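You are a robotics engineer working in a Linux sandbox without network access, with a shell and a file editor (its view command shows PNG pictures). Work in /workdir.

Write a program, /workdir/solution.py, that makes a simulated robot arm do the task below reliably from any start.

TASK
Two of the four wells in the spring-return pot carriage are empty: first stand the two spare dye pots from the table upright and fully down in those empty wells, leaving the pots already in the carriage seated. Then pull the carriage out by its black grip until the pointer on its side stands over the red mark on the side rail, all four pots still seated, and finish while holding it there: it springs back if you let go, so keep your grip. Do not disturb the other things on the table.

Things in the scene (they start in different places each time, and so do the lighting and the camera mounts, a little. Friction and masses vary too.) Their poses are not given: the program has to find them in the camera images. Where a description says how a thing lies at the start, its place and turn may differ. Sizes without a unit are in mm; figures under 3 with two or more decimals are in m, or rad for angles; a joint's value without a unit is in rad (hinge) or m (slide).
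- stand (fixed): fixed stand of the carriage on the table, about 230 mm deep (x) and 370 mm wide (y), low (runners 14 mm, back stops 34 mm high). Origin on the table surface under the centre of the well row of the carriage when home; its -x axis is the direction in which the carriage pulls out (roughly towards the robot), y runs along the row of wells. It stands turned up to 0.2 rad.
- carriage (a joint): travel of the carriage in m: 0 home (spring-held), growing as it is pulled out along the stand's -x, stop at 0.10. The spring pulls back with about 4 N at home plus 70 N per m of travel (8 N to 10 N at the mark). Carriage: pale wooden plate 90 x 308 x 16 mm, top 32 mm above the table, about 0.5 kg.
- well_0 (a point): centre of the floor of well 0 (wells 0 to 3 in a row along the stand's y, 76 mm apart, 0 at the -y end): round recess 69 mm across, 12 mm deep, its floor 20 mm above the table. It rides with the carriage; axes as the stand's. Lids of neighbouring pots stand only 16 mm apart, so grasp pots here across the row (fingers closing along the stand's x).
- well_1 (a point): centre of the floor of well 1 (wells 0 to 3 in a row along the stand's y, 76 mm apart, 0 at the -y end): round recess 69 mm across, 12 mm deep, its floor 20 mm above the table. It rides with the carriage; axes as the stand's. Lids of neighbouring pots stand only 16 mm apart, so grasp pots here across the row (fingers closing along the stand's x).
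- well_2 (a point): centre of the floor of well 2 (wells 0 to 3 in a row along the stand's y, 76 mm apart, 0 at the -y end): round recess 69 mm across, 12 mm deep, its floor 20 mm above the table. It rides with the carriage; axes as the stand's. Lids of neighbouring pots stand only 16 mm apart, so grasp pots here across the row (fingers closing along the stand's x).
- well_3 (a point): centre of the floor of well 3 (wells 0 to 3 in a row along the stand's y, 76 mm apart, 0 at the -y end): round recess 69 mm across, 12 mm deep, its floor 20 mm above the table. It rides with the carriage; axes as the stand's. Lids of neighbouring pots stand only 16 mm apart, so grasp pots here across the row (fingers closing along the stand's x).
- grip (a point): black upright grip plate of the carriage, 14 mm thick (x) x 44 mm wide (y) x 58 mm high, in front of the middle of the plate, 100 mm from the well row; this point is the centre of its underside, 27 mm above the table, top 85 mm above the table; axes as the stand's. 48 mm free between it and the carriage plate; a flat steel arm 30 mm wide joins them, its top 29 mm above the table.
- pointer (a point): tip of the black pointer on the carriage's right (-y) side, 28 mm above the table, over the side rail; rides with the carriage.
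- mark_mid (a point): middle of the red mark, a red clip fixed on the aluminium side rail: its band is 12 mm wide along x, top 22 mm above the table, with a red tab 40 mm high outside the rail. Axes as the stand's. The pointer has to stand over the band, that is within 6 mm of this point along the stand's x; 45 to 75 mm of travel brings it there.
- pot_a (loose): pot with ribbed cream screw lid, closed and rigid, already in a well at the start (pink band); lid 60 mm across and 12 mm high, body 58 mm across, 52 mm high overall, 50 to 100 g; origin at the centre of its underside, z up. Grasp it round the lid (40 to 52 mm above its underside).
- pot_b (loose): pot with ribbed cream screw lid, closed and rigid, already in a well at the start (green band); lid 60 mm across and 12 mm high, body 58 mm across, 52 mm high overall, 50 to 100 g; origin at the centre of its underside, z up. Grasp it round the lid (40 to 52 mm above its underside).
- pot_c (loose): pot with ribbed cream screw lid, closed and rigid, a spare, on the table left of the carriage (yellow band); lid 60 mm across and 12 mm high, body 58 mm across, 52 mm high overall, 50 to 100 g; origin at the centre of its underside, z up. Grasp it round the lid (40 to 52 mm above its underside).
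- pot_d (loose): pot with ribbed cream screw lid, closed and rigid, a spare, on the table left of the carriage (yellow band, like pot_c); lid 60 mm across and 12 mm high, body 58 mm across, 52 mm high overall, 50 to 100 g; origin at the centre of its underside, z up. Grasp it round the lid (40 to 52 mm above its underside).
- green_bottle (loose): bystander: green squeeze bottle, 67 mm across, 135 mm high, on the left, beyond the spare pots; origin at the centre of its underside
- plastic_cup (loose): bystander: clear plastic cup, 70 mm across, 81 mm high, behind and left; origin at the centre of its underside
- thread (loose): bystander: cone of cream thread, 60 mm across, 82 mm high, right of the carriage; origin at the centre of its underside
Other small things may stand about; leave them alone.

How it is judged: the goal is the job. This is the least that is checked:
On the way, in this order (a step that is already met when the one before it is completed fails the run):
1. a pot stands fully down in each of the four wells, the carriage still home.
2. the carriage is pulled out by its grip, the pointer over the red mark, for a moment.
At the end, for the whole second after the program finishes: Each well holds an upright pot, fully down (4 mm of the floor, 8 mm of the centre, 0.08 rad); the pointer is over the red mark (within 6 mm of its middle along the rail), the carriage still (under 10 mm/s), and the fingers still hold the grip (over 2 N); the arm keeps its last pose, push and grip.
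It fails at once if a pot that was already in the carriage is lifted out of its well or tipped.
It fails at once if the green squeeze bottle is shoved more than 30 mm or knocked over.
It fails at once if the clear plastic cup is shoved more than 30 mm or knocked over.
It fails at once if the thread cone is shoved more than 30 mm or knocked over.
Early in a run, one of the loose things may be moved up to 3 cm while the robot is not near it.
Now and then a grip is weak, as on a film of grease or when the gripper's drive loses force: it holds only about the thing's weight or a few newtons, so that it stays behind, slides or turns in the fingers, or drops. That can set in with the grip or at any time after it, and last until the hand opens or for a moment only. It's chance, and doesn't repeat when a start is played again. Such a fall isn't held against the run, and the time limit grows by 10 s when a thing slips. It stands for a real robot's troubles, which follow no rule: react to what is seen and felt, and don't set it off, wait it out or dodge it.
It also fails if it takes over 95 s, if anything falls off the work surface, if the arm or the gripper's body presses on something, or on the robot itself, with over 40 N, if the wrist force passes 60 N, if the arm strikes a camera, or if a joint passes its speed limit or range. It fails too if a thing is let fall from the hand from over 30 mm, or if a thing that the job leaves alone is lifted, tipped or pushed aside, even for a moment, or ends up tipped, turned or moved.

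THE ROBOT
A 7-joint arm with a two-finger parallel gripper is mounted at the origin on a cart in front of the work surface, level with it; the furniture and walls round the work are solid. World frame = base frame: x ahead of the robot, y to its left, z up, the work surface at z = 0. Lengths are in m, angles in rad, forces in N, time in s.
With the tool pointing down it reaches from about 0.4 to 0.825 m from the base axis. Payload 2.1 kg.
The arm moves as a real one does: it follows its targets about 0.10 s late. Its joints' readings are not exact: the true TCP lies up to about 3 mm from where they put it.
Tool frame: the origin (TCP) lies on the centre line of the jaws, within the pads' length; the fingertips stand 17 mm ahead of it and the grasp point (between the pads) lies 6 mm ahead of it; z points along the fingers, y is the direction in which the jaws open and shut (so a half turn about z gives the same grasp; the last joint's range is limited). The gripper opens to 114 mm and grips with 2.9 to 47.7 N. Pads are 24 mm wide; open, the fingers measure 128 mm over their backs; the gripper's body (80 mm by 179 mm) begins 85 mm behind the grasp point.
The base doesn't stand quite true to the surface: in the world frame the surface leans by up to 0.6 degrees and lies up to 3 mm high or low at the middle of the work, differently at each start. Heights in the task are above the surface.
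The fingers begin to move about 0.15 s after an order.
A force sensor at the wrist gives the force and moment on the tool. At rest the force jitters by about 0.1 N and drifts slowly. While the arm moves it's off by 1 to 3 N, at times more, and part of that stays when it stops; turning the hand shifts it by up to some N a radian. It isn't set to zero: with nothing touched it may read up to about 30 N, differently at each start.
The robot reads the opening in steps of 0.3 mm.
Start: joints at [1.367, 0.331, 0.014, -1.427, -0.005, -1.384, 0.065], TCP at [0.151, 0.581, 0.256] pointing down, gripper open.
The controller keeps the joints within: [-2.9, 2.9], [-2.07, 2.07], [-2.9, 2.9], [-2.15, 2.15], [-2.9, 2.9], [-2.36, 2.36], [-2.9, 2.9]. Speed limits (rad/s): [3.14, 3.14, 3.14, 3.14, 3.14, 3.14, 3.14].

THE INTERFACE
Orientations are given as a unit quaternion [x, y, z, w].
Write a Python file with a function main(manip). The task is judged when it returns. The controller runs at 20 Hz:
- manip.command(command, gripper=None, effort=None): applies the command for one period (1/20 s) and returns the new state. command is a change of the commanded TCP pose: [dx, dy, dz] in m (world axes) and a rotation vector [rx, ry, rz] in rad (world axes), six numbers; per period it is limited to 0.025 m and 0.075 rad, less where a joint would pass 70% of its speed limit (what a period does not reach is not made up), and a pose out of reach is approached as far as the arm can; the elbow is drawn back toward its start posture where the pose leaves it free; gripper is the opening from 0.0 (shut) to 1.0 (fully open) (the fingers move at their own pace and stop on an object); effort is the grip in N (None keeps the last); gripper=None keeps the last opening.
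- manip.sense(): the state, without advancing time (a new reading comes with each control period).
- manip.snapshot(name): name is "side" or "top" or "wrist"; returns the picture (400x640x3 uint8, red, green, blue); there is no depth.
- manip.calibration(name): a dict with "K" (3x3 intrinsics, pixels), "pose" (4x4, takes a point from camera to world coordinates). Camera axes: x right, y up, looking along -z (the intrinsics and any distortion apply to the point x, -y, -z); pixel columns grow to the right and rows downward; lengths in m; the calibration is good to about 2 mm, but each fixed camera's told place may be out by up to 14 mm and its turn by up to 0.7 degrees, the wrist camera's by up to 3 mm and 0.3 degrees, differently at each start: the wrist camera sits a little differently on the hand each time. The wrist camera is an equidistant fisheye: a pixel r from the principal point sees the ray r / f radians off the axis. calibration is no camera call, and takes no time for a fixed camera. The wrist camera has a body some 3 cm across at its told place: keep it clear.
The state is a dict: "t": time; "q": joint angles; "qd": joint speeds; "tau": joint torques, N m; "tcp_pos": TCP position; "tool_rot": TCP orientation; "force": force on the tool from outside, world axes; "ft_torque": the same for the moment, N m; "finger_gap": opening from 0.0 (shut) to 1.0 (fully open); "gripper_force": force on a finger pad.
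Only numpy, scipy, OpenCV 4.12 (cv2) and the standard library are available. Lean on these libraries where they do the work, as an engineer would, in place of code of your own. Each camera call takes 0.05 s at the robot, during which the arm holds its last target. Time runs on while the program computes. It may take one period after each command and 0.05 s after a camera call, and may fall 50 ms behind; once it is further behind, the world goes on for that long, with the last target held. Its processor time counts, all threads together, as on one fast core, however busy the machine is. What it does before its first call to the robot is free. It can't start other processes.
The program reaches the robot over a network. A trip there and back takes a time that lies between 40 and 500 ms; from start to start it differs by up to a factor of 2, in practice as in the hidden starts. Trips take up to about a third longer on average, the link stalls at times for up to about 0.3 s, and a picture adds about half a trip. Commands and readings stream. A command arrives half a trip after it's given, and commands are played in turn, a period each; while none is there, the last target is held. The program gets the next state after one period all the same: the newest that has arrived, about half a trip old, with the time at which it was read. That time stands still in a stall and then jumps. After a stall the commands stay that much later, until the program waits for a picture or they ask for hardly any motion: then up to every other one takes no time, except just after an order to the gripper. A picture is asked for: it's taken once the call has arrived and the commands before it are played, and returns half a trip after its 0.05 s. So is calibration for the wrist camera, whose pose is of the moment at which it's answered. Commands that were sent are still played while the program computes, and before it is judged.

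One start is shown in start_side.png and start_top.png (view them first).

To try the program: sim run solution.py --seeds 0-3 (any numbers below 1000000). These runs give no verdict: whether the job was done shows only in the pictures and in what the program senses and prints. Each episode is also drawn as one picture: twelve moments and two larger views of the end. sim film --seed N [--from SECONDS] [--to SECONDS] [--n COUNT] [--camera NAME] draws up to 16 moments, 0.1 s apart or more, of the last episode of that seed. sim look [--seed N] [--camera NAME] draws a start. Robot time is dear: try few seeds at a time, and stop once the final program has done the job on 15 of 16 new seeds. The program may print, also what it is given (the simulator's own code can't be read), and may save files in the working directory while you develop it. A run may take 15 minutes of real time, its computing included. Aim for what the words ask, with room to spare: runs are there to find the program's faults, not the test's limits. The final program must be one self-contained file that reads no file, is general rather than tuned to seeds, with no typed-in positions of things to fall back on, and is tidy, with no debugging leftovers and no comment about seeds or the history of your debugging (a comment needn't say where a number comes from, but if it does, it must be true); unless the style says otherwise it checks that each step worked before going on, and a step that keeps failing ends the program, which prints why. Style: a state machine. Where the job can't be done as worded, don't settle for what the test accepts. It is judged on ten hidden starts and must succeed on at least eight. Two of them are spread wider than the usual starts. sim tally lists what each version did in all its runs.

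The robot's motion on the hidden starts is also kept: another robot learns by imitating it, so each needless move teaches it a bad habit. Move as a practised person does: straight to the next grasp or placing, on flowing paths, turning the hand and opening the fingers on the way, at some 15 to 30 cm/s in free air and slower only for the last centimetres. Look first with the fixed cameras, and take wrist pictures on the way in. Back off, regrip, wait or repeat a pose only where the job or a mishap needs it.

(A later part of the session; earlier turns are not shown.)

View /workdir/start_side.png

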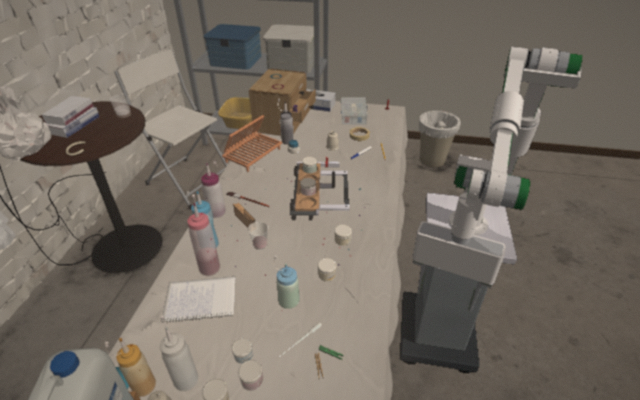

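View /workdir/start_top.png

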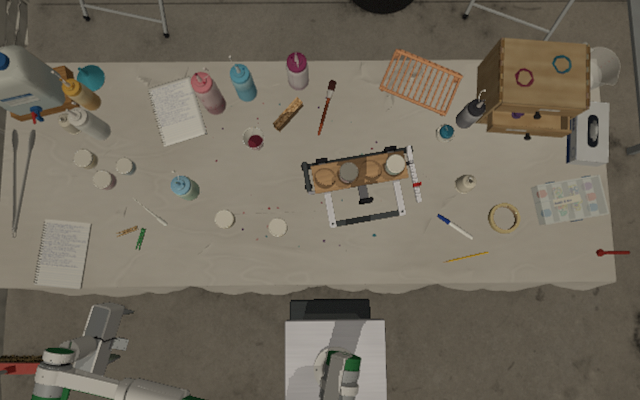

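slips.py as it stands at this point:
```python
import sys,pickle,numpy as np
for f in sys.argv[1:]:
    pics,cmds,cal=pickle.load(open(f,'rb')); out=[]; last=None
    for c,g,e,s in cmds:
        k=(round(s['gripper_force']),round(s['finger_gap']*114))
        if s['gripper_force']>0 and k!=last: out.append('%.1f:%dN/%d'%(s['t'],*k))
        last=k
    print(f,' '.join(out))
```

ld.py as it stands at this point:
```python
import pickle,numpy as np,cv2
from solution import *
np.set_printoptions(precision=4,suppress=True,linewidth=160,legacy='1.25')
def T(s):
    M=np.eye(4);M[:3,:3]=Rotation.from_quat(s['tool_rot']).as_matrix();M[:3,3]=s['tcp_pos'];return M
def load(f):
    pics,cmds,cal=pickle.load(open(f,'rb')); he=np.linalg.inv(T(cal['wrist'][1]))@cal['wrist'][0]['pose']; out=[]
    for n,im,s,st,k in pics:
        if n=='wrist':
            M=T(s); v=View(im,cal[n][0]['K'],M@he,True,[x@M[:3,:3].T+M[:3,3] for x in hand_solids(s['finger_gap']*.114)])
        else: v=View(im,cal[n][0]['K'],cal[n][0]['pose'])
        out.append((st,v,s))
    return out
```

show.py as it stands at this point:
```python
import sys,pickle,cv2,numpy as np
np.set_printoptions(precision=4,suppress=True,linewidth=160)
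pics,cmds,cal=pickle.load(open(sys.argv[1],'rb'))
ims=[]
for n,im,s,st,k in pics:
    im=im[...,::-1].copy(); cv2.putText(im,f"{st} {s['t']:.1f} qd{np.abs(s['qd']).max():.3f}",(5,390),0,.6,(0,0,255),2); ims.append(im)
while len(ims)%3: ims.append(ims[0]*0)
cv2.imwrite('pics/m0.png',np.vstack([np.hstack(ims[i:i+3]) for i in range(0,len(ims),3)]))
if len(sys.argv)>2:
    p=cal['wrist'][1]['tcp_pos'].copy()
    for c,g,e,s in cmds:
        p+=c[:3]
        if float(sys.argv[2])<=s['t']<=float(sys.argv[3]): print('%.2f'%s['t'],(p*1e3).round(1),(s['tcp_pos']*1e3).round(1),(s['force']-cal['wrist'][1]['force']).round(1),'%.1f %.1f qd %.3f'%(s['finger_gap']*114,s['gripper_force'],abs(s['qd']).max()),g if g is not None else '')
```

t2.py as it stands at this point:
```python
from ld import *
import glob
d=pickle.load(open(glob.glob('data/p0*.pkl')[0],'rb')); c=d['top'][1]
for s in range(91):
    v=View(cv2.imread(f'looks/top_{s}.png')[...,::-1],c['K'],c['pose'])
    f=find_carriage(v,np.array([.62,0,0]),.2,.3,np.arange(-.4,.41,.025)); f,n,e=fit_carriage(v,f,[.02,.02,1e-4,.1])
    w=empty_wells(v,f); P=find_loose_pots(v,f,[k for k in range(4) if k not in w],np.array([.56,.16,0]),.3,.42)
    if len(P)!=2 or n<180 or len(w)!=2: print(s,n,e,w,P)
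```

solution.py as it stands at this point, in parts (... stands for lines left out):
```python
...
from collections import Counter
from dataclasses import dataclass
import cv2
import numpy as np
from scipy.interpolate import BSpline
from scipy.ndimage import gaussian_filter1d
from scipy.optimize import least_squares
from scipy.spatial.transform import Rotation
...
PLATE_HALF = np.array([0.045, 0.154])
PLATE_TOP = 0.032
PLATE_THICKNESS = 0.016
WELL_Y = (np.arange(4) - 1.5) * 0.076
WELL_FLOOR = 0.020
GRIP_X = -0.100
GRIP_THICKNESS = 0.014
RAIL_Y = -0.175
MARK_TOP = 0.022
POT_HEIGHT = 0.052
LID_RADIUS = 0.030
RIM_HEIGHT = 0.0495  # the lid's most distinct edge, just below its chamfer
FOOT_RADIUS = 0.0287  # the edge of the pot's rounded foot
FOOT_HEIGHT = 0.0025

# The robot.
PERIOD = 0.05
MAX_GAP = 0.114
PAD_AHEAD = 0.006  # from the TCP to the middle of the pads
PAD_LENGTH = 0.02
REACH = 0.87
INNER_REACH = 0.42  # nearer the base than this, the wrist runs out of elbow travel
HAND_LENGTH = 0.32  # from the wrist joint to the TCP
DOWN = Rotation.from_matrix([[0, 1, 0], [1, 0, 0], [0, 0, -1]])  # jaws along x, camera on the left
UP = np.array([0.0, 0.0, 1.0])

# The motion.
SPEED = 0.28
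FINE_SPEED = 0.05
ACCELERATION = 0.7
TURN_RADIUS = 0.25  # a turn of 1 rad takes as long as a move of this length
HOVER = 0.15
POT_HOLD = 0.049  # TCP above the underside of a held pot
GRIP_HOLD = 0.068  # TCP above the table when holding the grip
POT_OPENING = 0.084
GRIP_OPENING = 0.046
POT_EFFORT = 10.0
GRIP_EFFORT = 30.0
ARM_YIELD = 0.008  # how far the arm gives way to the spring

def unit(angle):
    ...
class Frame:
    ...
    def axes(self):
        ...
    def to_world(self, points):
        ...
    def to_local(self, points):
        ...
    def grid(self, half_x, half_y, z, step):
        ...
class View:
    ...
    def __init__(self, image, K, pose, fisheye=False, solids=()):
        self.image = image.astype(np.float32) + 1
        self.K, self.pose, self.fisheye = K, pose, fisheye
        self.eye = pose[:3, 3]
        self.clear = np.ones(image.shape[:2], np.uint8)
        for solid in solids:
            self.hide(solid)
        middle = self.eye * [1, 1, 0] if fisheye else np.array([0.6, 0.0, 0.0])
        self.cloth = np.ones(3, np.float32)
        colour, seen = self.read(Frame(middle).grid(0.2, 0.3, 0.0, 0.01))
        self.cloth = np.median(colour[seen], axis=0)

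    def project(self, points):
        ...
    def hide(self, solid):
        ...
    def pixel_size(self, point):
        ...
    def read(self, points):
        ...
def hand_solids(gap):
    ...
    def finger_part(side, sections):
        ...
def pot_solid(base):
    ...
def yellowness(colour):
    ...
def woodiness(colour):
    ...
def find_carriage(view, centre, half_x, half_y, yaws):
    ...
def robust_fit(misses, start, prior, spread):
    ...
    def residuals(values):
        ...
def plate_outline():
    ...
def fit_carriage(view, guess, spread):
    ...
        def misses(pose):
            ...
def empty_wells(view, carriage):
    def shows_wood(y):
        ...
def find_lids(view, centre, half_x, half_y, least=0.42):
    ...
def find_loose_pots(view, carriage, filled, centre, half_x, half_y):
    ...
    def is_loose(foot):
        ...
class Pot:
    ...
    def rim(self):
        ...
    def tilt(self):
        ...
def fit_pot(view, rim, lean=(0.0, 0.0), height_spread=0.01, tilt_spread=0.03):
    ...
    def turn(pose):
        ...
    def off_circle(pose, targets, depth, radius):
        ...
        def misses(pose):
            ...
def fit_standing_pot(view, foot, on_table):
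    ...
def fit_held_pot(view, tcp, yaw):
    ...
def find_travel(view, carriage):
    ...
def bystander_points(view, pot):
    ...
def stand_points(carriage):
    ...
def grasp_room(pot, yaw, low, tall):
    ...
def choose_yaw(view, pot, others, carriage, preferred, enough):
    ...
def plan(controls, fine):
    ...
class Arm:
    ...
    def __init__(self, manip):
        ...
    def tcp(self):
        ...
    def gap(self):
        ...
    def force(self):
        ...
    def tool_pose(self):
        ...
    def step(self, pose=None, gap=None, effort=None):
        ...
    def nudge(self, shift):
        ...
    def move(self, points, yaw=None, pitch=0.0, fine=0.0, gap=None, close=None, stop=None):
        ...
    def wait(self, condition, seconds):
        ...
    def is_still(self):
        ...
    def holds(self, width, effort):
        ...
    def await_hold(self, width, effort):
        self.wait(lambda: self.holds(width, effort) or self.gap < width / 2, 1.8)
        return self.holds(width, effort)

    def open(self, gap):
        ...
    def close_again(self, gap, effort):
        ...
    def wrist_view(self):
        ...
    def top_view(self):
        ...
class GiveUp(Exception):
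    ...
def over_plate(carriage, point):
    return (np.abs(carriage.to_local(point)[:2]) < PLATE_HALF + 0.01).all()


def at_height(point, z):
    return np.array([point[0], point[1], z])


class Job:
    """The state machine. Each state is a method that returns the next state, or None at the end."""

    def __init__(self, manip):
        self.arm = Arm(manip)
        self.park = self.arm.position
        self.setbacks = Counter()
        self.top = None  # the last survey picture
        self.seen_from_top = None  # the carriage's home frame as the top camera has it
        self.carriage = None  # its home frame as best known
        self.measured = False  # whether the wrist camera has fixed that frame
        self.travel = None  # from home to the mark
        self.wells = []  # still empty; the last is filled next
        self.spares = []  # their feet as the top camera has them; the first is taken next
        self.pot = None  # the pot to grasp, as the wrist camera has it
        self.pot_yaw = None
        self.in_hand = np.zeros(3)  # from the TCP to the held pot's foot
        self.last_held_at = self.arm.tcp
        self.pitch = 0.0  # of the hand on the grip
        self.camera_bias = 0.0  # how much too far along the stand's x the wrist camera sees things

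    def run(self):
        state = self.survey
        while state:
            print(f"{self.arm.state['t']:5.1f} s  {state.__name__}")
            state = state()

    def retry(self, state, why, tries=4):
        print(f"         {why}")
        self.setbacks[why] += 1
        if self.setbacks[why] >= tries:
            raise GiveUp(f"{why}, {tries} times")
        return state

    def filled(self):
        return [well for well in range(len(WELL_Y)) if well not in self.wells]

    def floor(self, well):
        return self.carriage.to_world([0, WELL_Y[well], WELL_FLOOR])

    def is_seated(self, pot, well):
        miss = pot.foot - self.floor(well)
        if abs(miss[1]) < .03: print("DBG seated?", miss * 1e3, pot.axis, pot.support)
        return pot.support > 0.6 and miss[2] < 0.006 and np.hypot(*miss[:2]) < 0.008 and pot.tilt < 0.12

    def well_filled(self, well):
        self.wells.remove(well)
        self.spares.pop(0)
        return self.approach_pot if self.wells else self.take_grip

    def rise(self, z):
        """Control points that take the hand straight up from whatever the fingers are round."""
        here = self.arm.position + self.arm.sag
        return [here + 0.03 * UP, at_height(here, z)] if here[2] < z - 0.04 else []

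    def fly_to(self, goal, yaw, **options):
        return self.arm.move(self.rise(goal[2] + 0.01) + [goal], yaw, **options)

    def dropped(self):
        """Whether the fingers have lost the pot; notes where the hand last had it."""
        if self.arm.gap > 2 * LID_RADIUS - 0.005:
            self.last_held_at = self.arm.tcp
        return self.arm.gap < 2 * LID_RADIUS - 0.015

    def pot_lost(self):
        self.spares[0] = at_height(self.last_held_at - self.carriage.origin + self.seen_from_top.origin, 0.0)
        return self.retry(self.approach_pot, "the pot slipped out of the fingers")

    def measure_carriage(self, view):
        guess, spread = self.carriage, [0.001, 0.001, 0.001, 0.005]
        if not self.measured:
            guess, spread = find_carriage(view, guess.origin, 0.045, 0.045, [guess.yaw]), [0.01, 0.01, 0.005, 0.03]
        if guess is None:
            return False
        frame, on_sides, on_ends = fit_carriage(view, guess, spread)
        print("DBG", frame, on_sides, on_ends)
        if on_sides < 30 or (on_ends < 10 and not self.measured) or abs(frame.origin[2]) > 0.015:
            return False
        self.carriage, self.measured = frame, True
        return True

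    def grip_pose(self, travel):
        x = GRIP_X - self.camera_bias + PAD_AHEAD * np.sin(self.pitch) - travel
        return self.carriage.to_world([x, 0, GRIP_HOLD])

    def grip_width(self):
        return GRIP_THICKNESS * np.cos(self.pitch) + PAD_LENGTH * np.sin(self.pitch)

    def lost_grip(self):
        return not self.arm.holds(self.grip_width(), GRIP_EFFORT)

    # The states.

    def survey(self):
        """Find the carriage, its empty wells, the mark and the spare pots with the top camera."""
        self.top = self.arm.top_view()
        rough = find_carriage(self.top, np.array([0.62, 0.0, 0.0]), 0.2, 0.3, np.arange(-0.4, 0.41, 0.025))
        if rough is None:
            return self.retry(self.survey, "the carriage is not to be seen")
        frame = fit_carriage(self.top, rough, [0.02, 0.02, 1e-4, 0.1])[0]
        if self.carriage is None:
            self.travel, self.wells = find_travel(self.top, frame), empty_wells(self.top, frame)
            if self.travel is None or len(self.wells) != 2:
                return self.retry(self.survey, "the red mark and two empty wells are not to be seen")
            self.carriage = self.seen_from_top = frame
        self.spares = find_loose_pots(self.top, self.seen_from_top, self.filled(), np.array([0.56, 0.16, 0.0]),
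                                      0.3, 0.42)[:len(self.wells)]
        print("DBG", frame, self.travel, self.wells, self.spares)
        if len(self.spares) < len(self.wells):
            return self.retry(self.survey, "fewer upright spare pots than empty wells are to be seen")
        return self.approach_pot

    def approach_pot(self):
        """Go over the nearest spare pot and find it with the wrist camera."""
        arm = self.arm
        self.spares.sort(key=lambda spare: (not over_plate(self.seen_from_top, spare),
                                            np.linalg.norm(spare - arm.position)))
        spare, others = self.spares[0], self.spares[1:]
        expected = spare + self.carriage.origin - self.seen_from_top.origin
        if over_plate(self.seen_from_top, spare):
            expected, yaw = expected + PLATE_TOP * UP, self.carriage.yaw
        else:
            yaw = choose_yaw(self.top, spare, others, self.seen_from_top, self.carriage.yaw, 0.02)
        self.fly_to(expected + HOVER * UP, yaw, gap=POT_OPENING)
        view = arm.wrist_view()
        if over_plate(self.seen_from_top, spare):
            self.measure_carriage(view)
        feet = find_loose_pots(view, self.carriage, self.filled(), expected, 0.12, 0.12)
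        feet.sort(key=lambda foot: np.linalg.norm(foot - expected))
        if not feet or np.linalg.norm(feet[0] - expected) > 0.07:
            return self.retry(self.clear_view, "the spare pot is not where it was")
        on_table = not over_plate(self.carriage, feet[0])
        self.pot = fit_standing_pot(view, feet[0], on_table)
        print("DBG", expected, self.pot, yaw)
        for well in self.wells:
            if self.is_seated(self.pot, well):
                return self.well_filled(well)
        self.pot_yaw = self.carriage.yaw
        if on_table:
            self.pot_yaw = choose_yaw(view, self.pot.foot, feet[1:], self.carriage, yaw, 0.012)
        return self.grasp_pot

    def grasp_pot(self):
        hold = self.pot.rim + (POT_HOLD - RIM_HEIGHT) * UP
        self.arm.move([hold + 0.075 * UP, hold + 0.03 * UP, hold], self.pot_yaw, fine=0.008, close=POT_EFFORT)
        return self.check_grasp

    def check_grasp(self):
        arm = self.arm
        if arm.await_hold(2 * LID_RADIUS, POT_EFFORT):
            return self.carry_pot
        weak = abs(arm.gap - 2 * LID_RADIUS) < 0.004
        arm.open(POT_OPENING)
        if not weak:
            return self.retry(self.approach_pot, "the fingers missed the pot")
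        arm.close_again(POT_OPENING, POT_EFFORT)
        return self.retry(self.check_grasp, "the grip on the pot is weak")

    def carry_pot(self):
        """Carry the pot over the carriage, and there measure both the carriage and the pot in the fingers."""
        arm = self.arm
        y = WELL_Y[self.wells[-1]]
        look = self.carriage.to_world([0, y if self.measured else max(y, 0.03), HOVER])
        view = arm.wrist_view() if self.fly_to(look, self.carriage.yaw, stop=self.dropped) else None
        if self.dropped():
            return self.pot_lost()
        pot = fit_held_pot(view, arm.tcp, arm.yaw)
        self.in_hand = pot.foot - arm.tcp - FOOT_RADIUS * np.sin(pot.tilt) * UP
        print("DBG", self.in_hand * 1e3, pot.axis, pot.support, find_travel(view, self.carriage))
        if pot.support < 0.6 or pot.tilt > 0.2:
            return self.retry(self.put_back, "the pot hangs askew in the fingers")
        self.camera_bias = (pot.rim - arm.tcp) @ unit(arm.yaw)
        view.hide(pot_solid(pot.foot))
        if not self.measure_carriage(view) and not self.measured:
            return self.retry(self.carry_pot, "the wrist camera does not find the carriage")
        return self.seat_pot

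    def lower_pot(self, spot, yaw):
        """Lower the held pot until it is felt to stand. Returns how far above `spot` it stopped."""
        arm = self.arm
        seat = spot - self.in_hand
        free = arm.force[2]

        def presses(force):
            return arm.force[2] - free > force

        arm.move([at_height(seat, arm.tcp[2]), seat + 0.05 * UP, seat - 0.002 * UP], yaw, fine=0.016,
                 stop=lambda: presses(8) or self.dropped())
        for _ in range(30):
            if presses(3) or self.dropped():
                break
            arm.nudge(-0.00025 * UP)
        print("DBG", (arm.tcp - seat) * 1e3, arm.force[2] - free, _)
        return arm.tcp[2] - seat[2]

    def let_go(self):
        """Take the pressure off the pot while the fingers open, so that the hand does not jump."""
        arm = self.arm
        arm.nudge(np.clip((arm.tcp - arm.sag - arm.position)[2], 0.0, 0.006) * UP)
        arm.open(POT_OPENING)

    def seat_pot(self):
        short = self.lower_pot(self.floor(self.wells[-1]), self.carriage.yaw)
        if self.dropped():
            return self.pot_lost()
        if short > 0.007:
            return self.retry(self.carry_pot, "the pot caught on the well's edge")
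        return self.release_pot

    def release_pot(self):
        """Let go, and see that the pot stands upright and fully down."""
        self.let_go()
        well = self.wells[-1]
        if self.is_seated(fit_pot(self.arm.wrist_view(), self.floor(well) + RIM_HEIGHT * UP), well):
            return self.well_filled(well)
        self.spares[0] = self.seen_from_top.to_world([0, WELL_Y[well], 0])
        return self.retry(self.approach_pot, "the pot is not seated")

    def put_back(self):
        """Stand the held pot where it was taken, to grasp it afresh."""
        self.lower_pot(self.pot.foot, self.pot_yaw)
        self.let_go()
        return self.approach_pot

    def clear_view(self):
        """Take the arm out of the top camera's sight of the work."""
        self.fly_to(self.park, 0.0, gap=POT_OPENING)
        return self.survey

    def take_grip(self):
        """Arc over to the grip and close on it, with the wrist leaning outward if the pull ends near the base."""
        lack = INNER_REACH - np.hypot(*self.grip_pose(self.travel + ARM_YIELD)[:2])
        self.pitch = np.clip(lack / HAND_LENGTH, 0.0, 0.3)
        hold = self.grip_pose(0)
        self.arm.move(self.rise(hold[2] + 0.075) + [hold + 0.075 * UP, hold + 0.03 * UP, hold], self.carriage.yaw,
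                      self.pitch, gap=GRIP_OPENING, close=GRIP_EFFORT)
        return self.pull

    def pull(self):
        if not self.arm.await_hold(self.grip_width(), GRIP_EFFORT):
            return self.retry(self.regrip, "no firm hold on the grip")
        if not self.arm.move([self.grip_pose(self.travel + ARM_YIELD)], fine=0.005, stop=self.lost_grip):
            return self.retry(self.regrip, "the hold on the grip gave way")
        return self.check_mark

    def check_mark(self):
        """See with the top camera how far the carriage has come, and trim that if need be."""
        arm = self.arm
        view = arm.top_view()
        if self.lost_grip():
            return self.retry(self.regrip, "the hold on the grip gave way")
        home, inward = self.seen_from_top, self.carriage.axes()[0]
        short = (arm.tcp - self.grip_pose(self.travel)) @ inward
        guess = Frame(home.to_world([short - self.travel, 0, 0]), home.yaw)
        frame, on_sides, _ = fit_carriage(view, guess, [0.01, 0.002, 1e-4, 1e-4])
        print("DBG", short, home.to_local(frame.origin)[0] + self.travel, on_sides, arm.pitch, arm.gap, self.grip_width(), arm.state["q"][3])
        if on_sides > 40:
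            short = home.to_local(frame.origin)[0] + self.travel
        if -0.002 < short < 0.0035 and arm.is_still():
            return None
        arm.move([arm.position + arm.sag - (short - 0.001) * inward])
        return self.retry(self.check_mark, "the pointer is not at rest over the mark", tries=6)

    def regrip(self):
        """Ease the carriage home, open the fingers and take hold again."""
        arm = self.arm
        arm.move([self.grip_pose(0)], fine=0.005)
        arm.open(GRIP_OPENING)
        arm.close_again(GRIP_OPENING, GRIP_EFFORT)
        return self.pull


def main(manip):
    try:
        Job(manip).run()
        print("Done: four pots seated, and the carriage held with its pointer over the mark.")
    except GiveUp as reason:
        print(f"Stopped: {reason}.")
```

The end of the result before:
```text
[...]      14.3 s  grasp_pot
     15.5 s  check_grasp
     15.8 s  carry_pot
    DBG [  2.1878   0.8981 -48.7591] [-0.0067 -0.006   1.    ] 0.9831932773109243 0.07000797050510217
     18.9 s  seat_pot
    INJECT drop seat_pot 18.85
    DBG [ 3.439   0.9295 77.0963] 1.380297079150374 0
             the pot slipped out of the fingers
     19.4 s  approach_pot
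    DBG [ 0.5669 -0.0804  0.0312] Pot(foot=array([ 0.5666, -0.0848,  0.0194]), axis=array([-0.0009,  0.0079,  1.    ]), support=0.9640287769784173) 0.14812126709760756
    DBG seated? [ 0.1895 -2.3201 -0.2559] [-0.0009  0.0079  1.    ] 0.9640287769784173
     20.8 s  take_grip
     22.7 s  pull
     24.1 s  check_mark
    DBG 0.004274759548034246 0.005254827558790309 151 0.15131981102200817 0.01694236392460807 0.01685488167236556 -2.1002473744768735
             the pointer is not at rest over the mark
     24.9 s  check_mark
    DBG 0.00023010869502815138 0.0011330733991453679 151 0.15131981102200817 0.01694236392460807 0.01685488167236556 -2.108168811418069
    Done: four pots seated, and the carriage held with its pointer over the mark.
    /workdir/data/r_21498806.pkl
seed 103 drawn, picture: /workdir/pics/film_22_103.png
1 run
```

```bash
cd /workdir; python3 slips.py data/r_21431298.pkl data/r_21464929.pkl data/r_21498806.pkl; cat > sel.py <<'E'
import sys,pickle,cv2,numpy as np
ims=[]
for a in sys.argv[1:]:
    f,idx=a.split(':'); pics=pickle.load(open(f'data/r_{f}.pkl','rb'))[0]
    for i in idx.split(','):
        n,im,s,st,k=pics[int(i)]; im=im[...,::-1].copy(); cv2.putText(im,f"{f} {i} {st} {s['t']:.1f}",(5,390),0,.6,(0,0,255),2); ims.append(im)
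while len(ims)%3: ims.append(ims[0]*0)
cv2.imwrite('pics/m0.png',np.vstack([np.hstack(ims[i:i+3]) for i in range(0,len(ims),3)]))
E
python3 sel.py 21431298:3,6,7 21464929:2,3,4 21498806:3,5,6; python3 show.py data/r_21431298.pkl 35.8 40 | cut -c1-110 | awk 'NR%2'; python3 sel.py 21431298:3,6,7 21464929:2,3,4 21498806:3,5,6
```

View /workdir/pics/m0.png

```text
data/r_21431298.pkl 5.0:1N/63 5.1:10N/60 8.8:10N/60 10.1:3N/60 13.5:0N/64 13.6:10N/60 28.3:1N/61 28.3:10N/60 32.3:0N/66 35.6:3N/17 35.7:30N/14 36.3:3N/15 36.4:3N/21 36.4:3N/27 36.4:3N/32 36.5:3N/39 36.5:3N/51 36.6:3N/59 36.7:3N/65 36.7:3N/69 36.7:3N/70 36.8:3N/72 36.9:3N/71 37.0:3N/63 37.0:3N/56 37.1:3N/44 37.1:3N/31 37.2:3N/18 37.3:2N/14 37.3:3N/14 37.8:0N/15 38.7:30N/14
data/r_21464929.pkl 4.6:10N/60 6.6:2N/60 10.0:0N/61 10.0:10N/59 18.5:10N/60 22.8:2N/61 25.5:0N/16 25.6:30N/14 26.1:31N/14
data/r_21498806.pkl 4.8:10N/60 5.0:4N/60 5.0:3N/61 5.4:3N/60 8.5:10N/60 15.8:10N/60 19.2:2N/61 23.1:3N/21 23.1:30N/18 23.7:29N/17 23.7:28N/17
35.86 [463.7  -9.9  63.2] [467.9 -10.   66. ] [-1.9  0.6  3.3] 14.4 30.0 qd 0.003 
35.95 [457.8  -9.5  63.2] [467.9 -10.   66. ] [-2.   0.8  4.2] 14.4 30.0 qd 0.001 
36.04 [446.2  -8.7  63.2] [467.9 -10.   66. ] [-2.   0.9  4.6] 14.4 30.0 qd 0.001 
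36.14 [432.2  -7.7  63.2] [467.9 -10.   65.9] [-2.1  1.3 10.7] 14.4 30.0 qd 0.050 
36.23 [420.1  -6.8  63.2] [467.8 -10.   65.9] [1.  0.4 9. ] 14.1 29.6 qd 0.190 
36.36 [412.7  -6.3  63.2] [459.4  -9.4  65.8] [4.4 0.7 3.6] 21.2 2.9 qd 0.289 
36.44 [410.4  -6.1  63.2] [448.4  -8.5  65.8] [ 6.7 -0.8  4.3] 32.2 2.9 qd 0.316 
36.55 [411.1  -6.2  63.2] [434.4  -7.4  65.9] [ 5.6 -0.4  2.7] 50.5 2.9 qd 0.248 
36.66 [414.7  -6.5  63.2] [425.   -6.7  66. ] [ 6.2 -0.4  2.8] 65.5 2.9 qd 0.128 
36.72 [423.5  -7.1  63.2] [422.5  -6.5  66. ] [ 5.3 -0.8  3.1] 69.8 2.9 qd 0.067 
36.85 [436.7  -8.   63.2] [421.4  -6.4  66. ] [ 5.7 -0.4  2.3] 71.2 2.9 qd 0.008 
36.91 [449.9  -9.   63.2] [421.5  -6.4  66. ] [ 4.9 -0.3  2.8] 70.9 2.8 qd 0.037 
37.04 [459.4  -9.6  63.2] [428.6  -7.   65.9] [5.3 0.5 1.2] 56.3 2.9 qd 0.209 
37.15 [463.9  -9.9  63.2] [441.1  -8.   65.8] [ 3.7 -0.4  0.8] 31.3 2.9 qd 0.305 
37.26 [465.6 -10.1  63.2] [452.7  -8.9  65.6] [1.2 1.3 4.7] 14.4 2.5 qd 0.270 
37.34 [465.8 -10.1  63.2] [461.8  -9.6  65.6] [4.3 0.4 2. ] 14.4 2.9 qd 0.213 
37.46 [465.8 -10.1  63.2] [467.8 -10.1  65.6] [3.3 0.5 3.9] 14.4 2.9 qd 0.088 
37.54 [465.8 -10.1  63.2] [467.8 -10.1  65.5] [1.1 0.8 6.6] 14.4 2.9 qd 0.041 
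37.65 [465.8 -10.1  63.2] [467.8 -10.1  65.3] [0.4 0.8 6.1] 14.4 2.9 qd 0.003 
37.75 [465.8 -10.1  63.2] [467.8 -10.2  65.3] [0.7 0.5 1.6] 14.6 0.1 qd 0.026 
37.86 [465.8 -10.1  63.2] [466.4 -10.5  64.5] [-0.6  0.1  0.4] 25.0 0.0 qd 0.048 
37.95 [465.8 -10.1  63.2] [466.7 -10.6  64.3] [-0.7  0.2  0.6] 36.8 0.0 qd 0.015 
38.04 [465.8 -10.1  63.2] [467.  -10.6  64.3] [-0.4 -0.1  0.2] 44.5 0.0 qd 0.011 
38.16 [465.8 -10.1  63.2] [467.3 -10.5  64.3] [-0.2 -0.3  0.4] 45.9 0.0 qd 0.008 
38.26 [465.8 -10.1  63.2] [467.4 -10.3  64.3] [-0.3 -0.3  0.1] 45.9 0.0 qd 0.004 
38.36 [465.8 -10.1  63.2] [467.5 -10.3  64.3] [-0.2 -0.1  0.1] 45.4 0.0 qd 0.003 
38.46 [465.8 -10.1  63.2] [467.8 -10.3  64.5] [-0.7  0.1  0.1] 35.6 0.0 qd 0.008 
38.56 [465.8 -10.1  63.2] [468.2 -10.3  64.6] [-0.5  0.   0.2] 22.4 0.0 qd 0.005 
38.66 [465.8 -10.1  63.2] [467.9 -10.2  64.7] [-2.3  0.1  0.7] 14.4 30.0 qd 0.024 
38.75 [465.1 -10.   63.2] [467.9 -10.2  64.7] [-2.7  0.   0.8] 14.4 30.0 qd 0.002 
38.85 [461.4  -9.8  63.2] [467.9 -10.2  64.7] [-2.2  0.1  1.2] 14.4 30.0 qd 0.005 
38.96 [452.6  -9.1  63.2] [467.9 -10.2  64.7] [-2.2  0.2  1.1] 14.4 30.0 qd 0.001 
39.04 [439.2  -8.2  63.2] [467.9 -10.2  64.8] [-2.4  0.  -3.4] 14.4 29.9 qd 0.013 
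39.15 [425.7  -7.2  63.2] [467.9 -10.2  64.8] [ 0.5 -0.3 -7.3] 14.1 29.7 qd 0.147 
39.25 [415.8  -6.5  63.2] [464.   -9.9  64.9] [  6.7  -0.1 -14.4] 14.1 29.7 qd 0.230 
39.36 [410.8  -6.2  63.2] [451.2  -8.9  64.9] [  8.5  -0.5 -14.4] 14.1 29.7 qd 0.315 
39.42 [409.   -6.   63.2] [442.2  -8.2  64.9] [  8.4  -0.9 -15.5] 14.1 29.6 qd 0.307 
39.56 [408.7  -6.   63.2] [427.   -7.   64.9] [  7.7   0.4 -17.7] 14.1 29.7 qd 0.188
```

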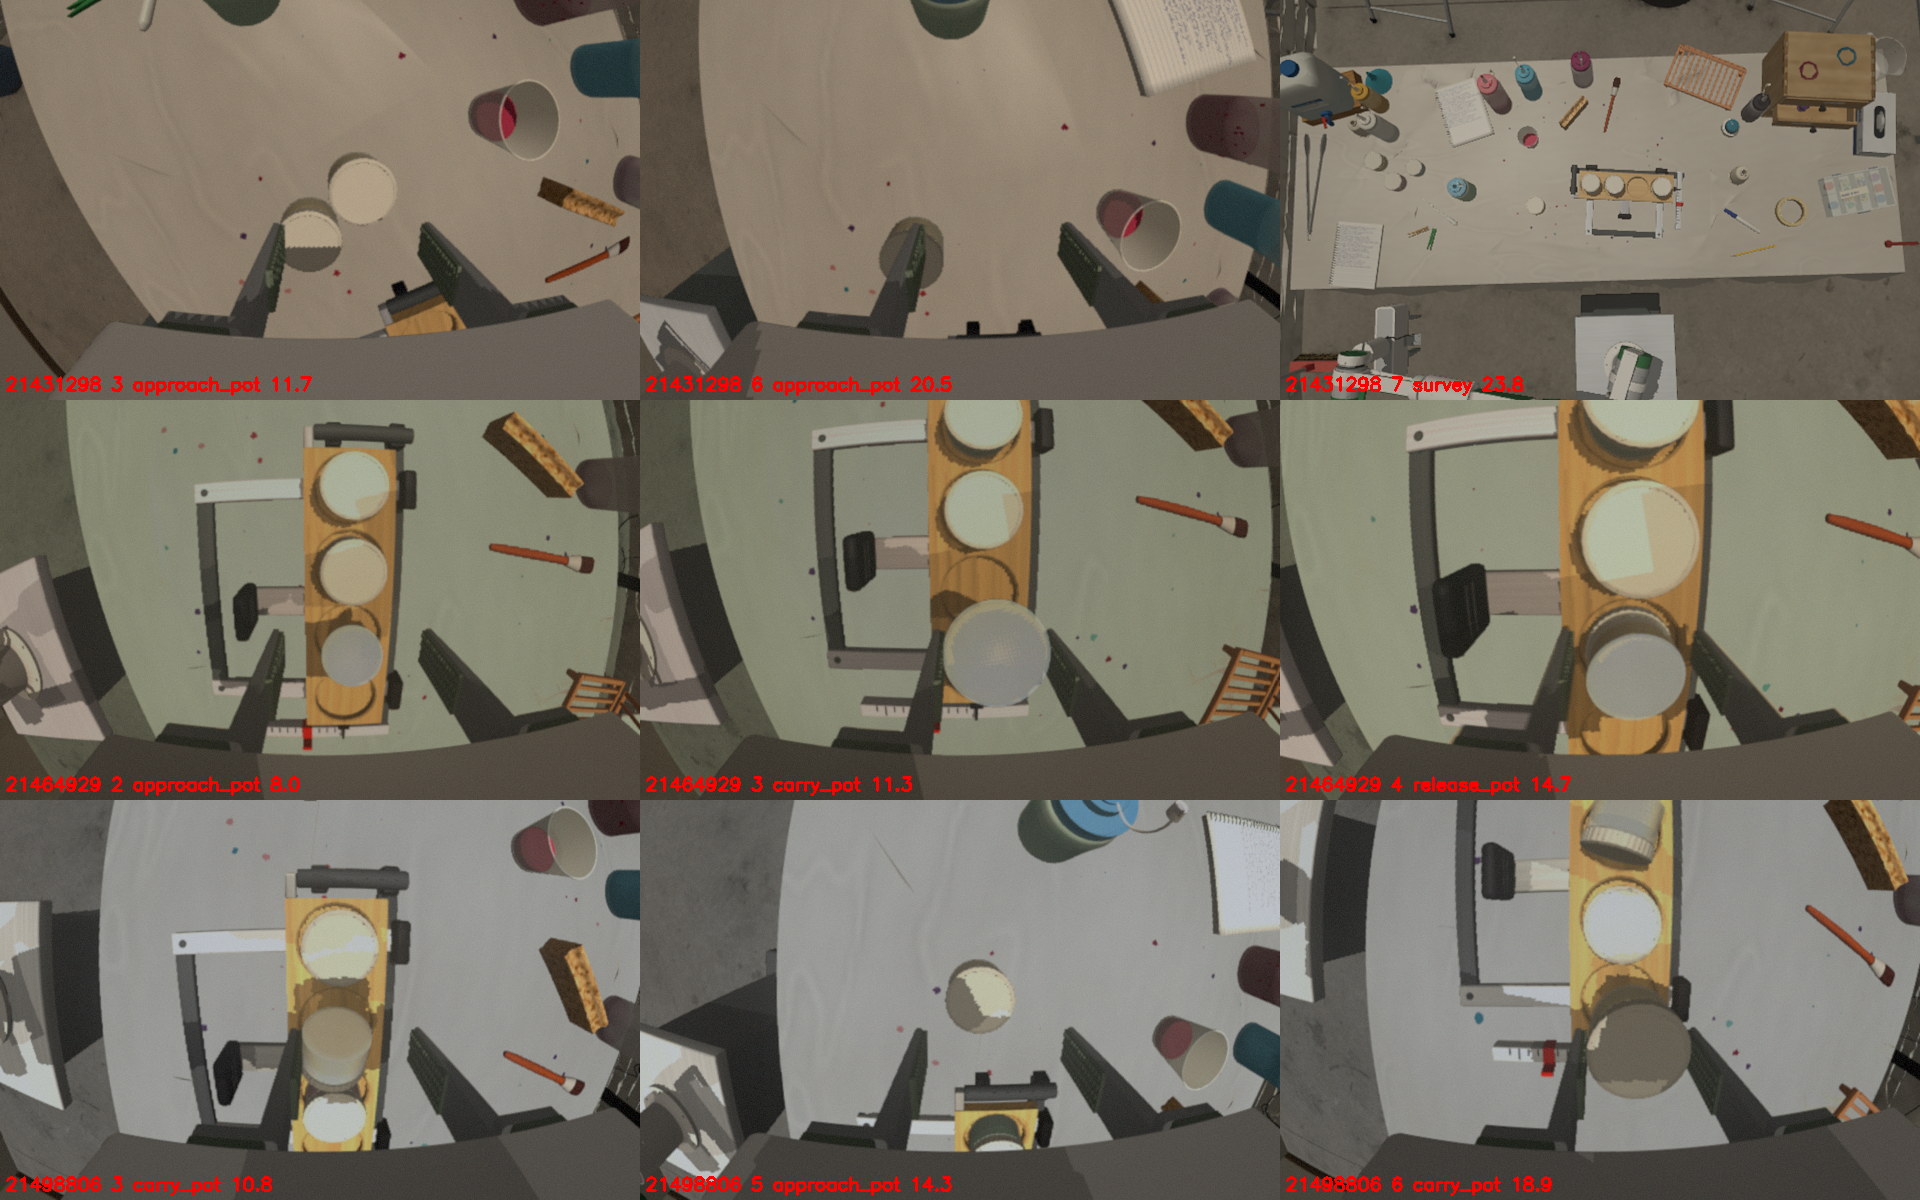

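```bash
cd /workdir; python3 - <<'E'
s=open('solution.py').read()
def sub(a,b):
    global s
    assert s.count(a)==1,a
    s=s.replace(a,b)
sub('''        self.wait(lambda: self.holds(width, effort) or self.gap < width / 2, 1.8)
        return self.holds(width, effort)
''','''        self.wait(lambda: self.gap < width + 0.004, 2.0)
        return self.wait(lambda: self.holds(width, effort), 0.5)
''')
i=s.index('class Job:'); j=s.index('def main(')
s=s[:i]+'''class Job:
    """The state machine. Each state is a method that returns the next state, or None at the end.

    survey -> (approach_pot -> grasp_pot -> check_grasp -> carry_pot -> seat_pot -> release_pot) twice
    -> take_grip -> pull -> check_mark. After a mishap: put_back, clear_view or regrip.
    """

    def __init__(self, manip):
        self.arm = Arm(manip)
        self.park = self.arm.position
        self.setbacks = Counter()
        self.top = None  # the last survey picture
        self.seen_from_top = None  # the carriage's home frame as the top camera has it
        self.carriage = None  # its home frame as best known
        self.measured = False  # whether the wrist camera has fixed that frame
        self.travel = None  # from home to the mark
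        self.wells = []  # still empty; the last is filled next
        self.spares = []  # their feet as the top camera has them; the first is taken next
        self.pot = None  # the pot to grasp, as the wrist camera has it
        self.pot_yaw = None
        self.free_spot = None  # (foot, yaw) of the last pot taken from the table
        self.in_hand = None  # from the TCP to the held pot's foot
        self.last_held_at = None
        self.camera_bias = 0.0  # how much too far along the stand's x the wrist camera sees things
        self.pitch = 0.0  # of the hand on the grip

    def run(self):
        state = self.survey
        while state:
            print(f"{self.arm.state['t']:5.1f} s  {state.__name__}")
            state = state()

    def retry(self, state, why, tries=4):
        print(f"         {why}")
        self.setbacks[why] += 1
        if self.setbacks[why] >= tries:
            raise GiveUp(f"{why}, {tries} times")
        return state

    # States: the pots.

    def survey(self):
        """Find the carriage, its empty wells, the mark and the spare pots with the top camera."""
        self.top = self.arm.top_view()
        if self.carriage is None:
            rough = find_carriage(self.top, WORK_CENTRE, 0.2, 0.3, np.arange(-0.4, 0.41, 0.025))
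            if rough is None:
                return self.retry(self.survey, "the carriage is not to be seen")
            frame = fit_carriage(self.top, rough, [0.02, 0.02, 1e-4, 0.1])[0]
            self.travel, self.wells = find_travel(self.top, frame), empty_wells(self.top, frame)
            if self.travel is None or len(self.wells) != 2:
                return self.retry(self.survey, "the red mark and two empty wells are not to be seen")
            self.carriage = self.seen_from_top = frame
        loose = find_loose_pots(self.top, self.seen_from_top, self.filled(), WORK_CENTRE, 0.34, 0.58)
        self.spares = loose[:len(self.wells)]
        if len(self.spares) < len(self.wells):
            return self.retry(self.survey, "a spare pot is not to be seen standing lid up")
        return self.approach_pot

    def approach_pot(self):
        """Go over the nearest spare pot, or one that has fallen on the carriage, and take a wrist picture."""
        arm, from_top = self.arm, self.seen_from_top
        self.spares.sort(key=lambda foot: (not over_plate(from_top, foot), np.linalg.norm(foot - arm.position)))
        spare, others = self.spares[0], self.spares[1:]
        perched = over_plate(from_top, spare)
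        expected = spare + self.carriage.origin - from_top.origin + perched * PLATE_TOP * UP
        yaw = self.carriage.yaw if perched else choose_yaw(self.top, spare, others, from_top, self.carriage.yaw, 0.02)
        self.fly_to(expected + HOVER * UP, yaw, gap=POT_OPENING)
        view = arm.wrist_view()
        if perched:
            self.measure_carriage(view)
        feet = [foot for foot in find_loose_pots(view, self.carriage, self.filled(), expected, 0.12, 0.12)
                if perched or not over_plate(self.carriage, foot)]
        feet.sort(key=lambda foot: np.linalg.norm(foot - expected))
        if not feet or np.linalg.norm(feet[0] - expected) > 0.07:
            return self.retry(self.clear_view, "the spare pot is not standing where it was expected")
        on_table = not over_plate(self.carriage, feet[0])
        self.pot, self.pot_yaw = fit_standing_pot(view, feet[0], on_table), self.carriage.yaw
        print("DBG", expected, self.pot, yaw)
        lowest = self.carriage.origin[2] + (-0.012 if on_table else WELL_FLOOR - 0.003)
        if self.pot.support < 0.6 or self.pot.foot[2] < lowest:
            return self.retry(self.clear_view, "the spare pot does not stand lid up")
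        for well in self.wells:
            if self.is_seated(self.pot, well):
                return self.well_filled(well)
        if on_table:
            self.pot_yaw = choose_yaw(view, self.pot.foot, feet[1:], self.carriage, yaw, 0.012)
            self.free_spot = self.pot.foot, self.pot_yaw
        return self.grasp_pot

    def grasp_pot(self):
        hold = self.pot.rim + (POT_HOLD - RIM_HEIGHT) * UP
        self.arm.move([hold + 0.075 * UP, hold + 0.03 * UP, hold], self.pot_yaw, fine=0.008, close=POT_EFFORT)
        self.in_hand, self.last_held_at = -POT_HOLD * UP, hold
        return self.check_grasp

    def check_grasp(self):
        """The fingers have to press firmly, and on the lid: the body is 2 mm narrower."""
        arm = self.arm
        firm = arm.await_hold(2 * LID_RADIUS, POT_EFFORT)
        on_lid = -0.001 < arm.gap - 2 * LID_RADIUS < 0.004
        if firm and on_lid:
            return self.carry_pot
        arm.open(POT_OPENING)
        if not on_lid:
            return self.retry(self.approach_pot, "the fingers did not close on a lid")
        arm.close_again(POT_OPENING, POT_EFFORT)
        return self.retry(self.check_grasp, "the grip on the pot is weak")

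    def carry_pot(self):
        """Carry the pot over the carriage, and there measure both the carriage and the pot in the fingers."""
        arm = self.arm

        def falters():
            return self.dropped() or not (self.holds_pot() or over_plate(self.carriage, arm.position))

        y = WELL_Y[self.wells[-1]]
        look = self.carriage.to_world([0, y if self.measured else max(y, END_IN_SIGHT), HOVER])
        view = arm.wrist_view() if self.fly_to(look, self.carriage.yaw, stop=falters) else None
        if self.dropped():
            return self.pot_lost()
        if view is None:
            return self.retry(self.put_back, "the grip on the pot is weak")
        pot = fit_held_pot(view, arm.tcp, arm.yaw)
        print("DBG", (pot.foot - arm.tcp) * 1e3, pot.axis, pot.support, find_travel(view, self.carriage))
        if pot.support < 0.6 or pot.tilt > 0.2:
            return self.retry(self.put_back, "the pot hangs askew in the fingers")
        self.in_hand = pot.foot - arm.tcp - FOOT_RADIUS * np.sin(pot.tilt) * UP
        self.camera_bias = (pot.rim - arm.tcp) @ unit(arm.yaw)  # the jaws centre the lid
        view.hide(pot_solid(pot.foot))
        self.measure_carriage(view)
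        if not self.measured:
            return self.retry(self.carry_pot, "the wrist camera does not find the carriage")
        return self.seat_pot

    def seat_pot(self):
        short = self.lower_pot(self.floor(self.wells[-1]), self.carriage.yaw, fine=0.016)
        if self.dropped():
            return self.pot_lost()
        if short > 0.007:
            return self.retry(self.carry_pot, "the pot met something above the well's floor")
        return self.release_pot

    def release_pot(self):
        """Let go, and see that the pot stands upright and fully down."""
        self.let_go()
        well = self.wells[-1]
        if self.is_seated(fit_pot(self.arm.wrist_view(), self.floor(well) + RIM_HEIGHT * UP), well):
            return self.well_filled(well)
        self.expect_spare_at(self.floor(well))
        return self.retry(self.approach_pot, "the pot is not seated")

    def put_back(self):
        """Stand the held pot on the table again, to grasp it afresh."""
        foot, yaw = self.free_spot
        self.lower_pot(foot, yaw, fine=0.025)
        if self.dropped():
            return self.pot_lost()
        self.let_go()
        self.expect_spare_at(foot)
        return self.approach_pot

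    def clear_view(self):
        """Take the arm out of the top camera's sight of the work."""
        self.fly_to(self.park, 0.0, gap=POT_OPENING)
        return self.survey

    # States: the pull.

    def take_grip(self):
        """Arc over to the grip and close on it, with the wrist leaning outward if the pull ends near the base."""
        lack = INNER_REACH - np.hypot(*self.grip_pose(self.travel + ARM_YIELD)[:2])
        self.pitch = np.clip(lack / HAND_LENGTH, 0.0, 0.3)
        hold = self.grip_pose(0)
        self.arm.move(self.rise(hold[2] + 0.075) + [hold + 0.075 * UP, hold + 0.03 * UP, hold], self.carriage.yaw,
                      self.pitch, gap=GRIP_OPENING, close=GRIP_EFFORT)
        return self.pull

    def pull(self):
        if not self.arm.await_hold(self.grip_width(), GRIP_EFFORT):
            return self.retry(self.regrip, "the hold on the grip is not firm")
        if not self.arm.move([self.grip_pose(self.travel + ARM_YIELD)], fine=0.005, stop=self.lost_grip):
            return self.retry(self.regrip, "the hold on the grip gave way")
        return self.check_mark

    def check_mark(self):
        """See with the top camera how far the carriage has come, and trim that if need be.

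        The arm goes on taking up the spring's load for a while, so a little short is best.
        """
        arm, home, inward = self.arm, self.seen_from_top, unit(self.carriage.yaw)
        view = arm.top_view()
        if self.lost_grip():
            return self.retry(self.regrip, "the hold on the grip gave way")
        short = (arm.tcp - self.grip_pose(self.travel)) @ inward
        guess = Frame(home.to_world([short - self.travel, 0, 0]), home.yaw)
        frame, on_sides, _ = fit_carriage(view, guess, [0.01, 0.002, 1e-4, 1e-4])
        print("DBG", short, home.to_local(frame.origin)[0] + self.travel, on_sides, arm.pitch, arm.gap, self.grip_width())
        if on_sides > 40:
            short = home.to_local(frame.origin)[0] + self.travel
        if -0.002 < short < 0.0035 and arm.is_still():
            print(f"         the pointer is {abs(short) * 1000:.1f} mm from the middle of the mark")
            return None
        arm.move([arm.position + arm.sag - (short - 0.001) * inward])
        return self.retry(self.check_mark, "the pointer is not at rest over the mark", tries=6)

    def regrip(self):
        """Ease the carriage home, open the fingers and take hold again."""
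        arm, hold = self.arm, self.grip_pose(0)
        arm.move([hold], fine=0.005)
        arm.wait(lambda: np.linalg.norm(arm.tcp - hold) < 0.008 and arm.is_still(), 1.0)
        arm.open(GRIP_OPENING)
        arm.close_again(GRIP_OPENING, GRIP_EFFORT)
        return self.pull

    # Moves that the states share.

    def rise(self, z):
        """Control points that take the hand straight up from whatever the fingers are round."""
        here = self.arm.position + self.arm.sag
        return [here + 0.03 * UP, at_height(here, z)] if here[2] < z - 0.04 else []

    def fly_to(self, goal, yaw, **options):
        return self.arm.move(self.rise(goal[2] + 0.01) + [goal], yaw, **options)

    def lower_pot(self, spot, yaw, fine):
        """Lower the held pot until it is felt to stand. Returns how far above `spot` it stopped."""
        arm = self.arm
        seat = spot - self.in_hand
        free = arm.force[2]
        drop = max(arm.position[2] + arm.sag[2] - seat[2], 0.0)
        arm.move([seat + drop * UP, seat + 0.6 * drop * UP, seat - 0.002 * UP], yaw, fine=fine,
                 stop=lambda: arm.force[2] - free > 8 or self.dropped())
        for _ in range(45):
            down = arm.tcp[2] < seat[2] + 0.001
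            if self.dropped() or (arm.force[2] - free > 3 and arm.is_still()) or (down and not self.holds_pot()):
                break
            arm.nudge(-0.00025 * down * UP)
        print("DBG", (arm.tcp - seat) * 1e3, arm.force[2] - free, _)
        return arm.tcp[2] - seat[2]

    def let_go(self):
        """Take the pressure off the pot while the fingers open, so that the hand does not jump."""
        arm = self.arm
        arm.nudge(np.clip((arm.tcp - arm.sag - arm.position)[2], 0.0, 0.006) * UP)
        arm.open(POT_OPENING)

    # What is known of the scene and the hand.

    def measure_carriage(self, view):
        guess, spread = self.carriage, [0.001, 0.001, 0.001, 0.005]
        if not self.measured:
            guess, spread = find_carriage(view, guess.origin, 0.045, 0.045, [guess.yaw]), [0.01, 0.01, 0.005, 0.03]
        if guess is not None:
            frame, on_sides, on_ends = fit_carriage(view, guess, spread)
            print("DBG", frame, on_sides, on_ends)
            if on_sides >= 30 and (on_ends >= 10 or self.measured) and abs(frame.origin[2]) < 0.015:
                self.carriage, self.measured = frame, True

    def filled(self):
        return [well for well in range(len(WELL_Y)) if well not in self.wells]

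    def floor(self, well):
        return self.carriage.to_world([0, WELL_Y[well], WELL_FLOOR])

    def is_seated(self, pot, well):
        """A pot with its narrower foot up is seen too low, and one on the well's edge too high or leaning."""
        miss = pot.foot - self.floor(well)
        if abs(miss[1]) < .03: print("DBG seated?", miss * 1e3, pot.axis, pot.support)
        return pot.support > 0.6 and -0.003 < miss[2] < 0.006 and np.hypot(*miss[:2]) < 0.008 and pot.tilt < 0.12

    def well_filled(self, well):
        self.wells.remove(well)
        self.spares.pop(0)
        return self.approach_pot if self.wells else self.take_grip

    def expect_spare_at(self, point):
        self.spares[0] = at_height(point - self.carriage.origin + self.seen_from_top.origin, 0.0)

    def holds_pot(self):
        return self.arm.holds(2 * LID_RADIUS, POT_EFFORT)

    def dropped(self):
        """Whether the fingers have lost the pot; notes where the hand last had it."""
        if self.arm.gap > 2 * LID_RADIUS - 0.005:
            self.last_held_at = self.arm.tcp
        return self.arm.gap < 2 * LID_RADIUS - 0.015

    def pot_lost(self):
        self.expect_spare_at(self.last_held_at)
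        return self.retry(self.approach_pot, "the pot slipped out of the fingers")

    def grip_pose(self, travel):
        x = GRIP_X - self.camera_bias + PAD_AHEAD * np.sin(self.pitch) - travel
        return self.carriage.to_world([x, 0, GRIP_HOLD])

    def grip_width(self):
        return GRIP_THICKNESS * np.cos(self.pitch) + PAD_LENGTH * np.sin(self.pitch)

    def lost_grip(self):
        return not self.arm.holds(self.grip_width(), GRIP_EFFORT)


'''+s[j:]
sub("REACH = 0.87\n","REACH = 0.87\nWORK_CENTRE = np.array([0.6, 0.0, 0.0])  # the middle of the area searched, straight ahead\n")
sub("HOVER = 0.15\n","HOVER = 0.15\nEND_IN_SIGHT = 0.03  # from this far left along the wells, the wrist camera sees the plate's left end\n")
sub("else np.array([0.6, 0.0, 0.0])","else WORK_CENTRE")
open('solution.py','w').write(s)
t=open('t2.py').read().replace("np.array([.56,.16,0]),.3,.42","WORK_CENTRE,.34,.58").replace("np.array([.62,0,0])","WORK_CENTRE")
open('t2.py','w').write(t)
E
python3 t2.py; python3 - <<'E'
from ld import *
import glob
for f in sorted(glob.glob('data/r_21*')):
    pics,cmds,cal=pickle.load(open(f,'rb'))
    g=[s['finger_gap']*114 for c,gg,e,s in cmds if 9<s['gripper_force']<11 and s['finger_gap']>.4]
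    print(f,len(pics),np.unique(np.round(g,1)),['%.3f'%abs(p[2]['qd']).max() for p in pics if abs(p[2]['qd']).max()>.03])
E
```

```text
52 200 56 [2, 3] [array([0.486, 0.294, 0.   ]), array([0.658, 0.23 , 0.   ]), array([0.436, 0.018, 0.   ])]
58 200 56 [1, 3] [array([0.402, 0.374, 0.   ]), array([0.706, 0.22 , 0.   ]), array([0.448, 0.18 , 0.   ])]
data/r_21118967.pkl 8 [60.3] ['0.034']
data/r_21119701.pkl 8 [60.3] []
data/r_21119708.pkl 9 [60.3] ['0.037', '0.061']
data/r_21124554.pkl 8 [60.3] ['0.030']
data/r_21130825.pkl 6 [60.3] []
data/r_21137761.pkl 8 [60.3] []
data/r_21312852.pkl 8 [60.3] []
data/r_21315070.pkl 9 [60.3] []
data/r_21316537.pkl 8 [60.3] []
data/r_21319877.pkl 8 [60.  60.3] []
data/r_21331889.pkl 8 [59.7 60.3] ['0.032']
data/r_21334388.pkl 8 [60.3] []
data/r_21431298.pkl 12 [60.3] []
data/r_21464929.pkl 10 [59.4 60.3] ['0.069']
data/r_21498806.pkl 10 [60.3] []
```

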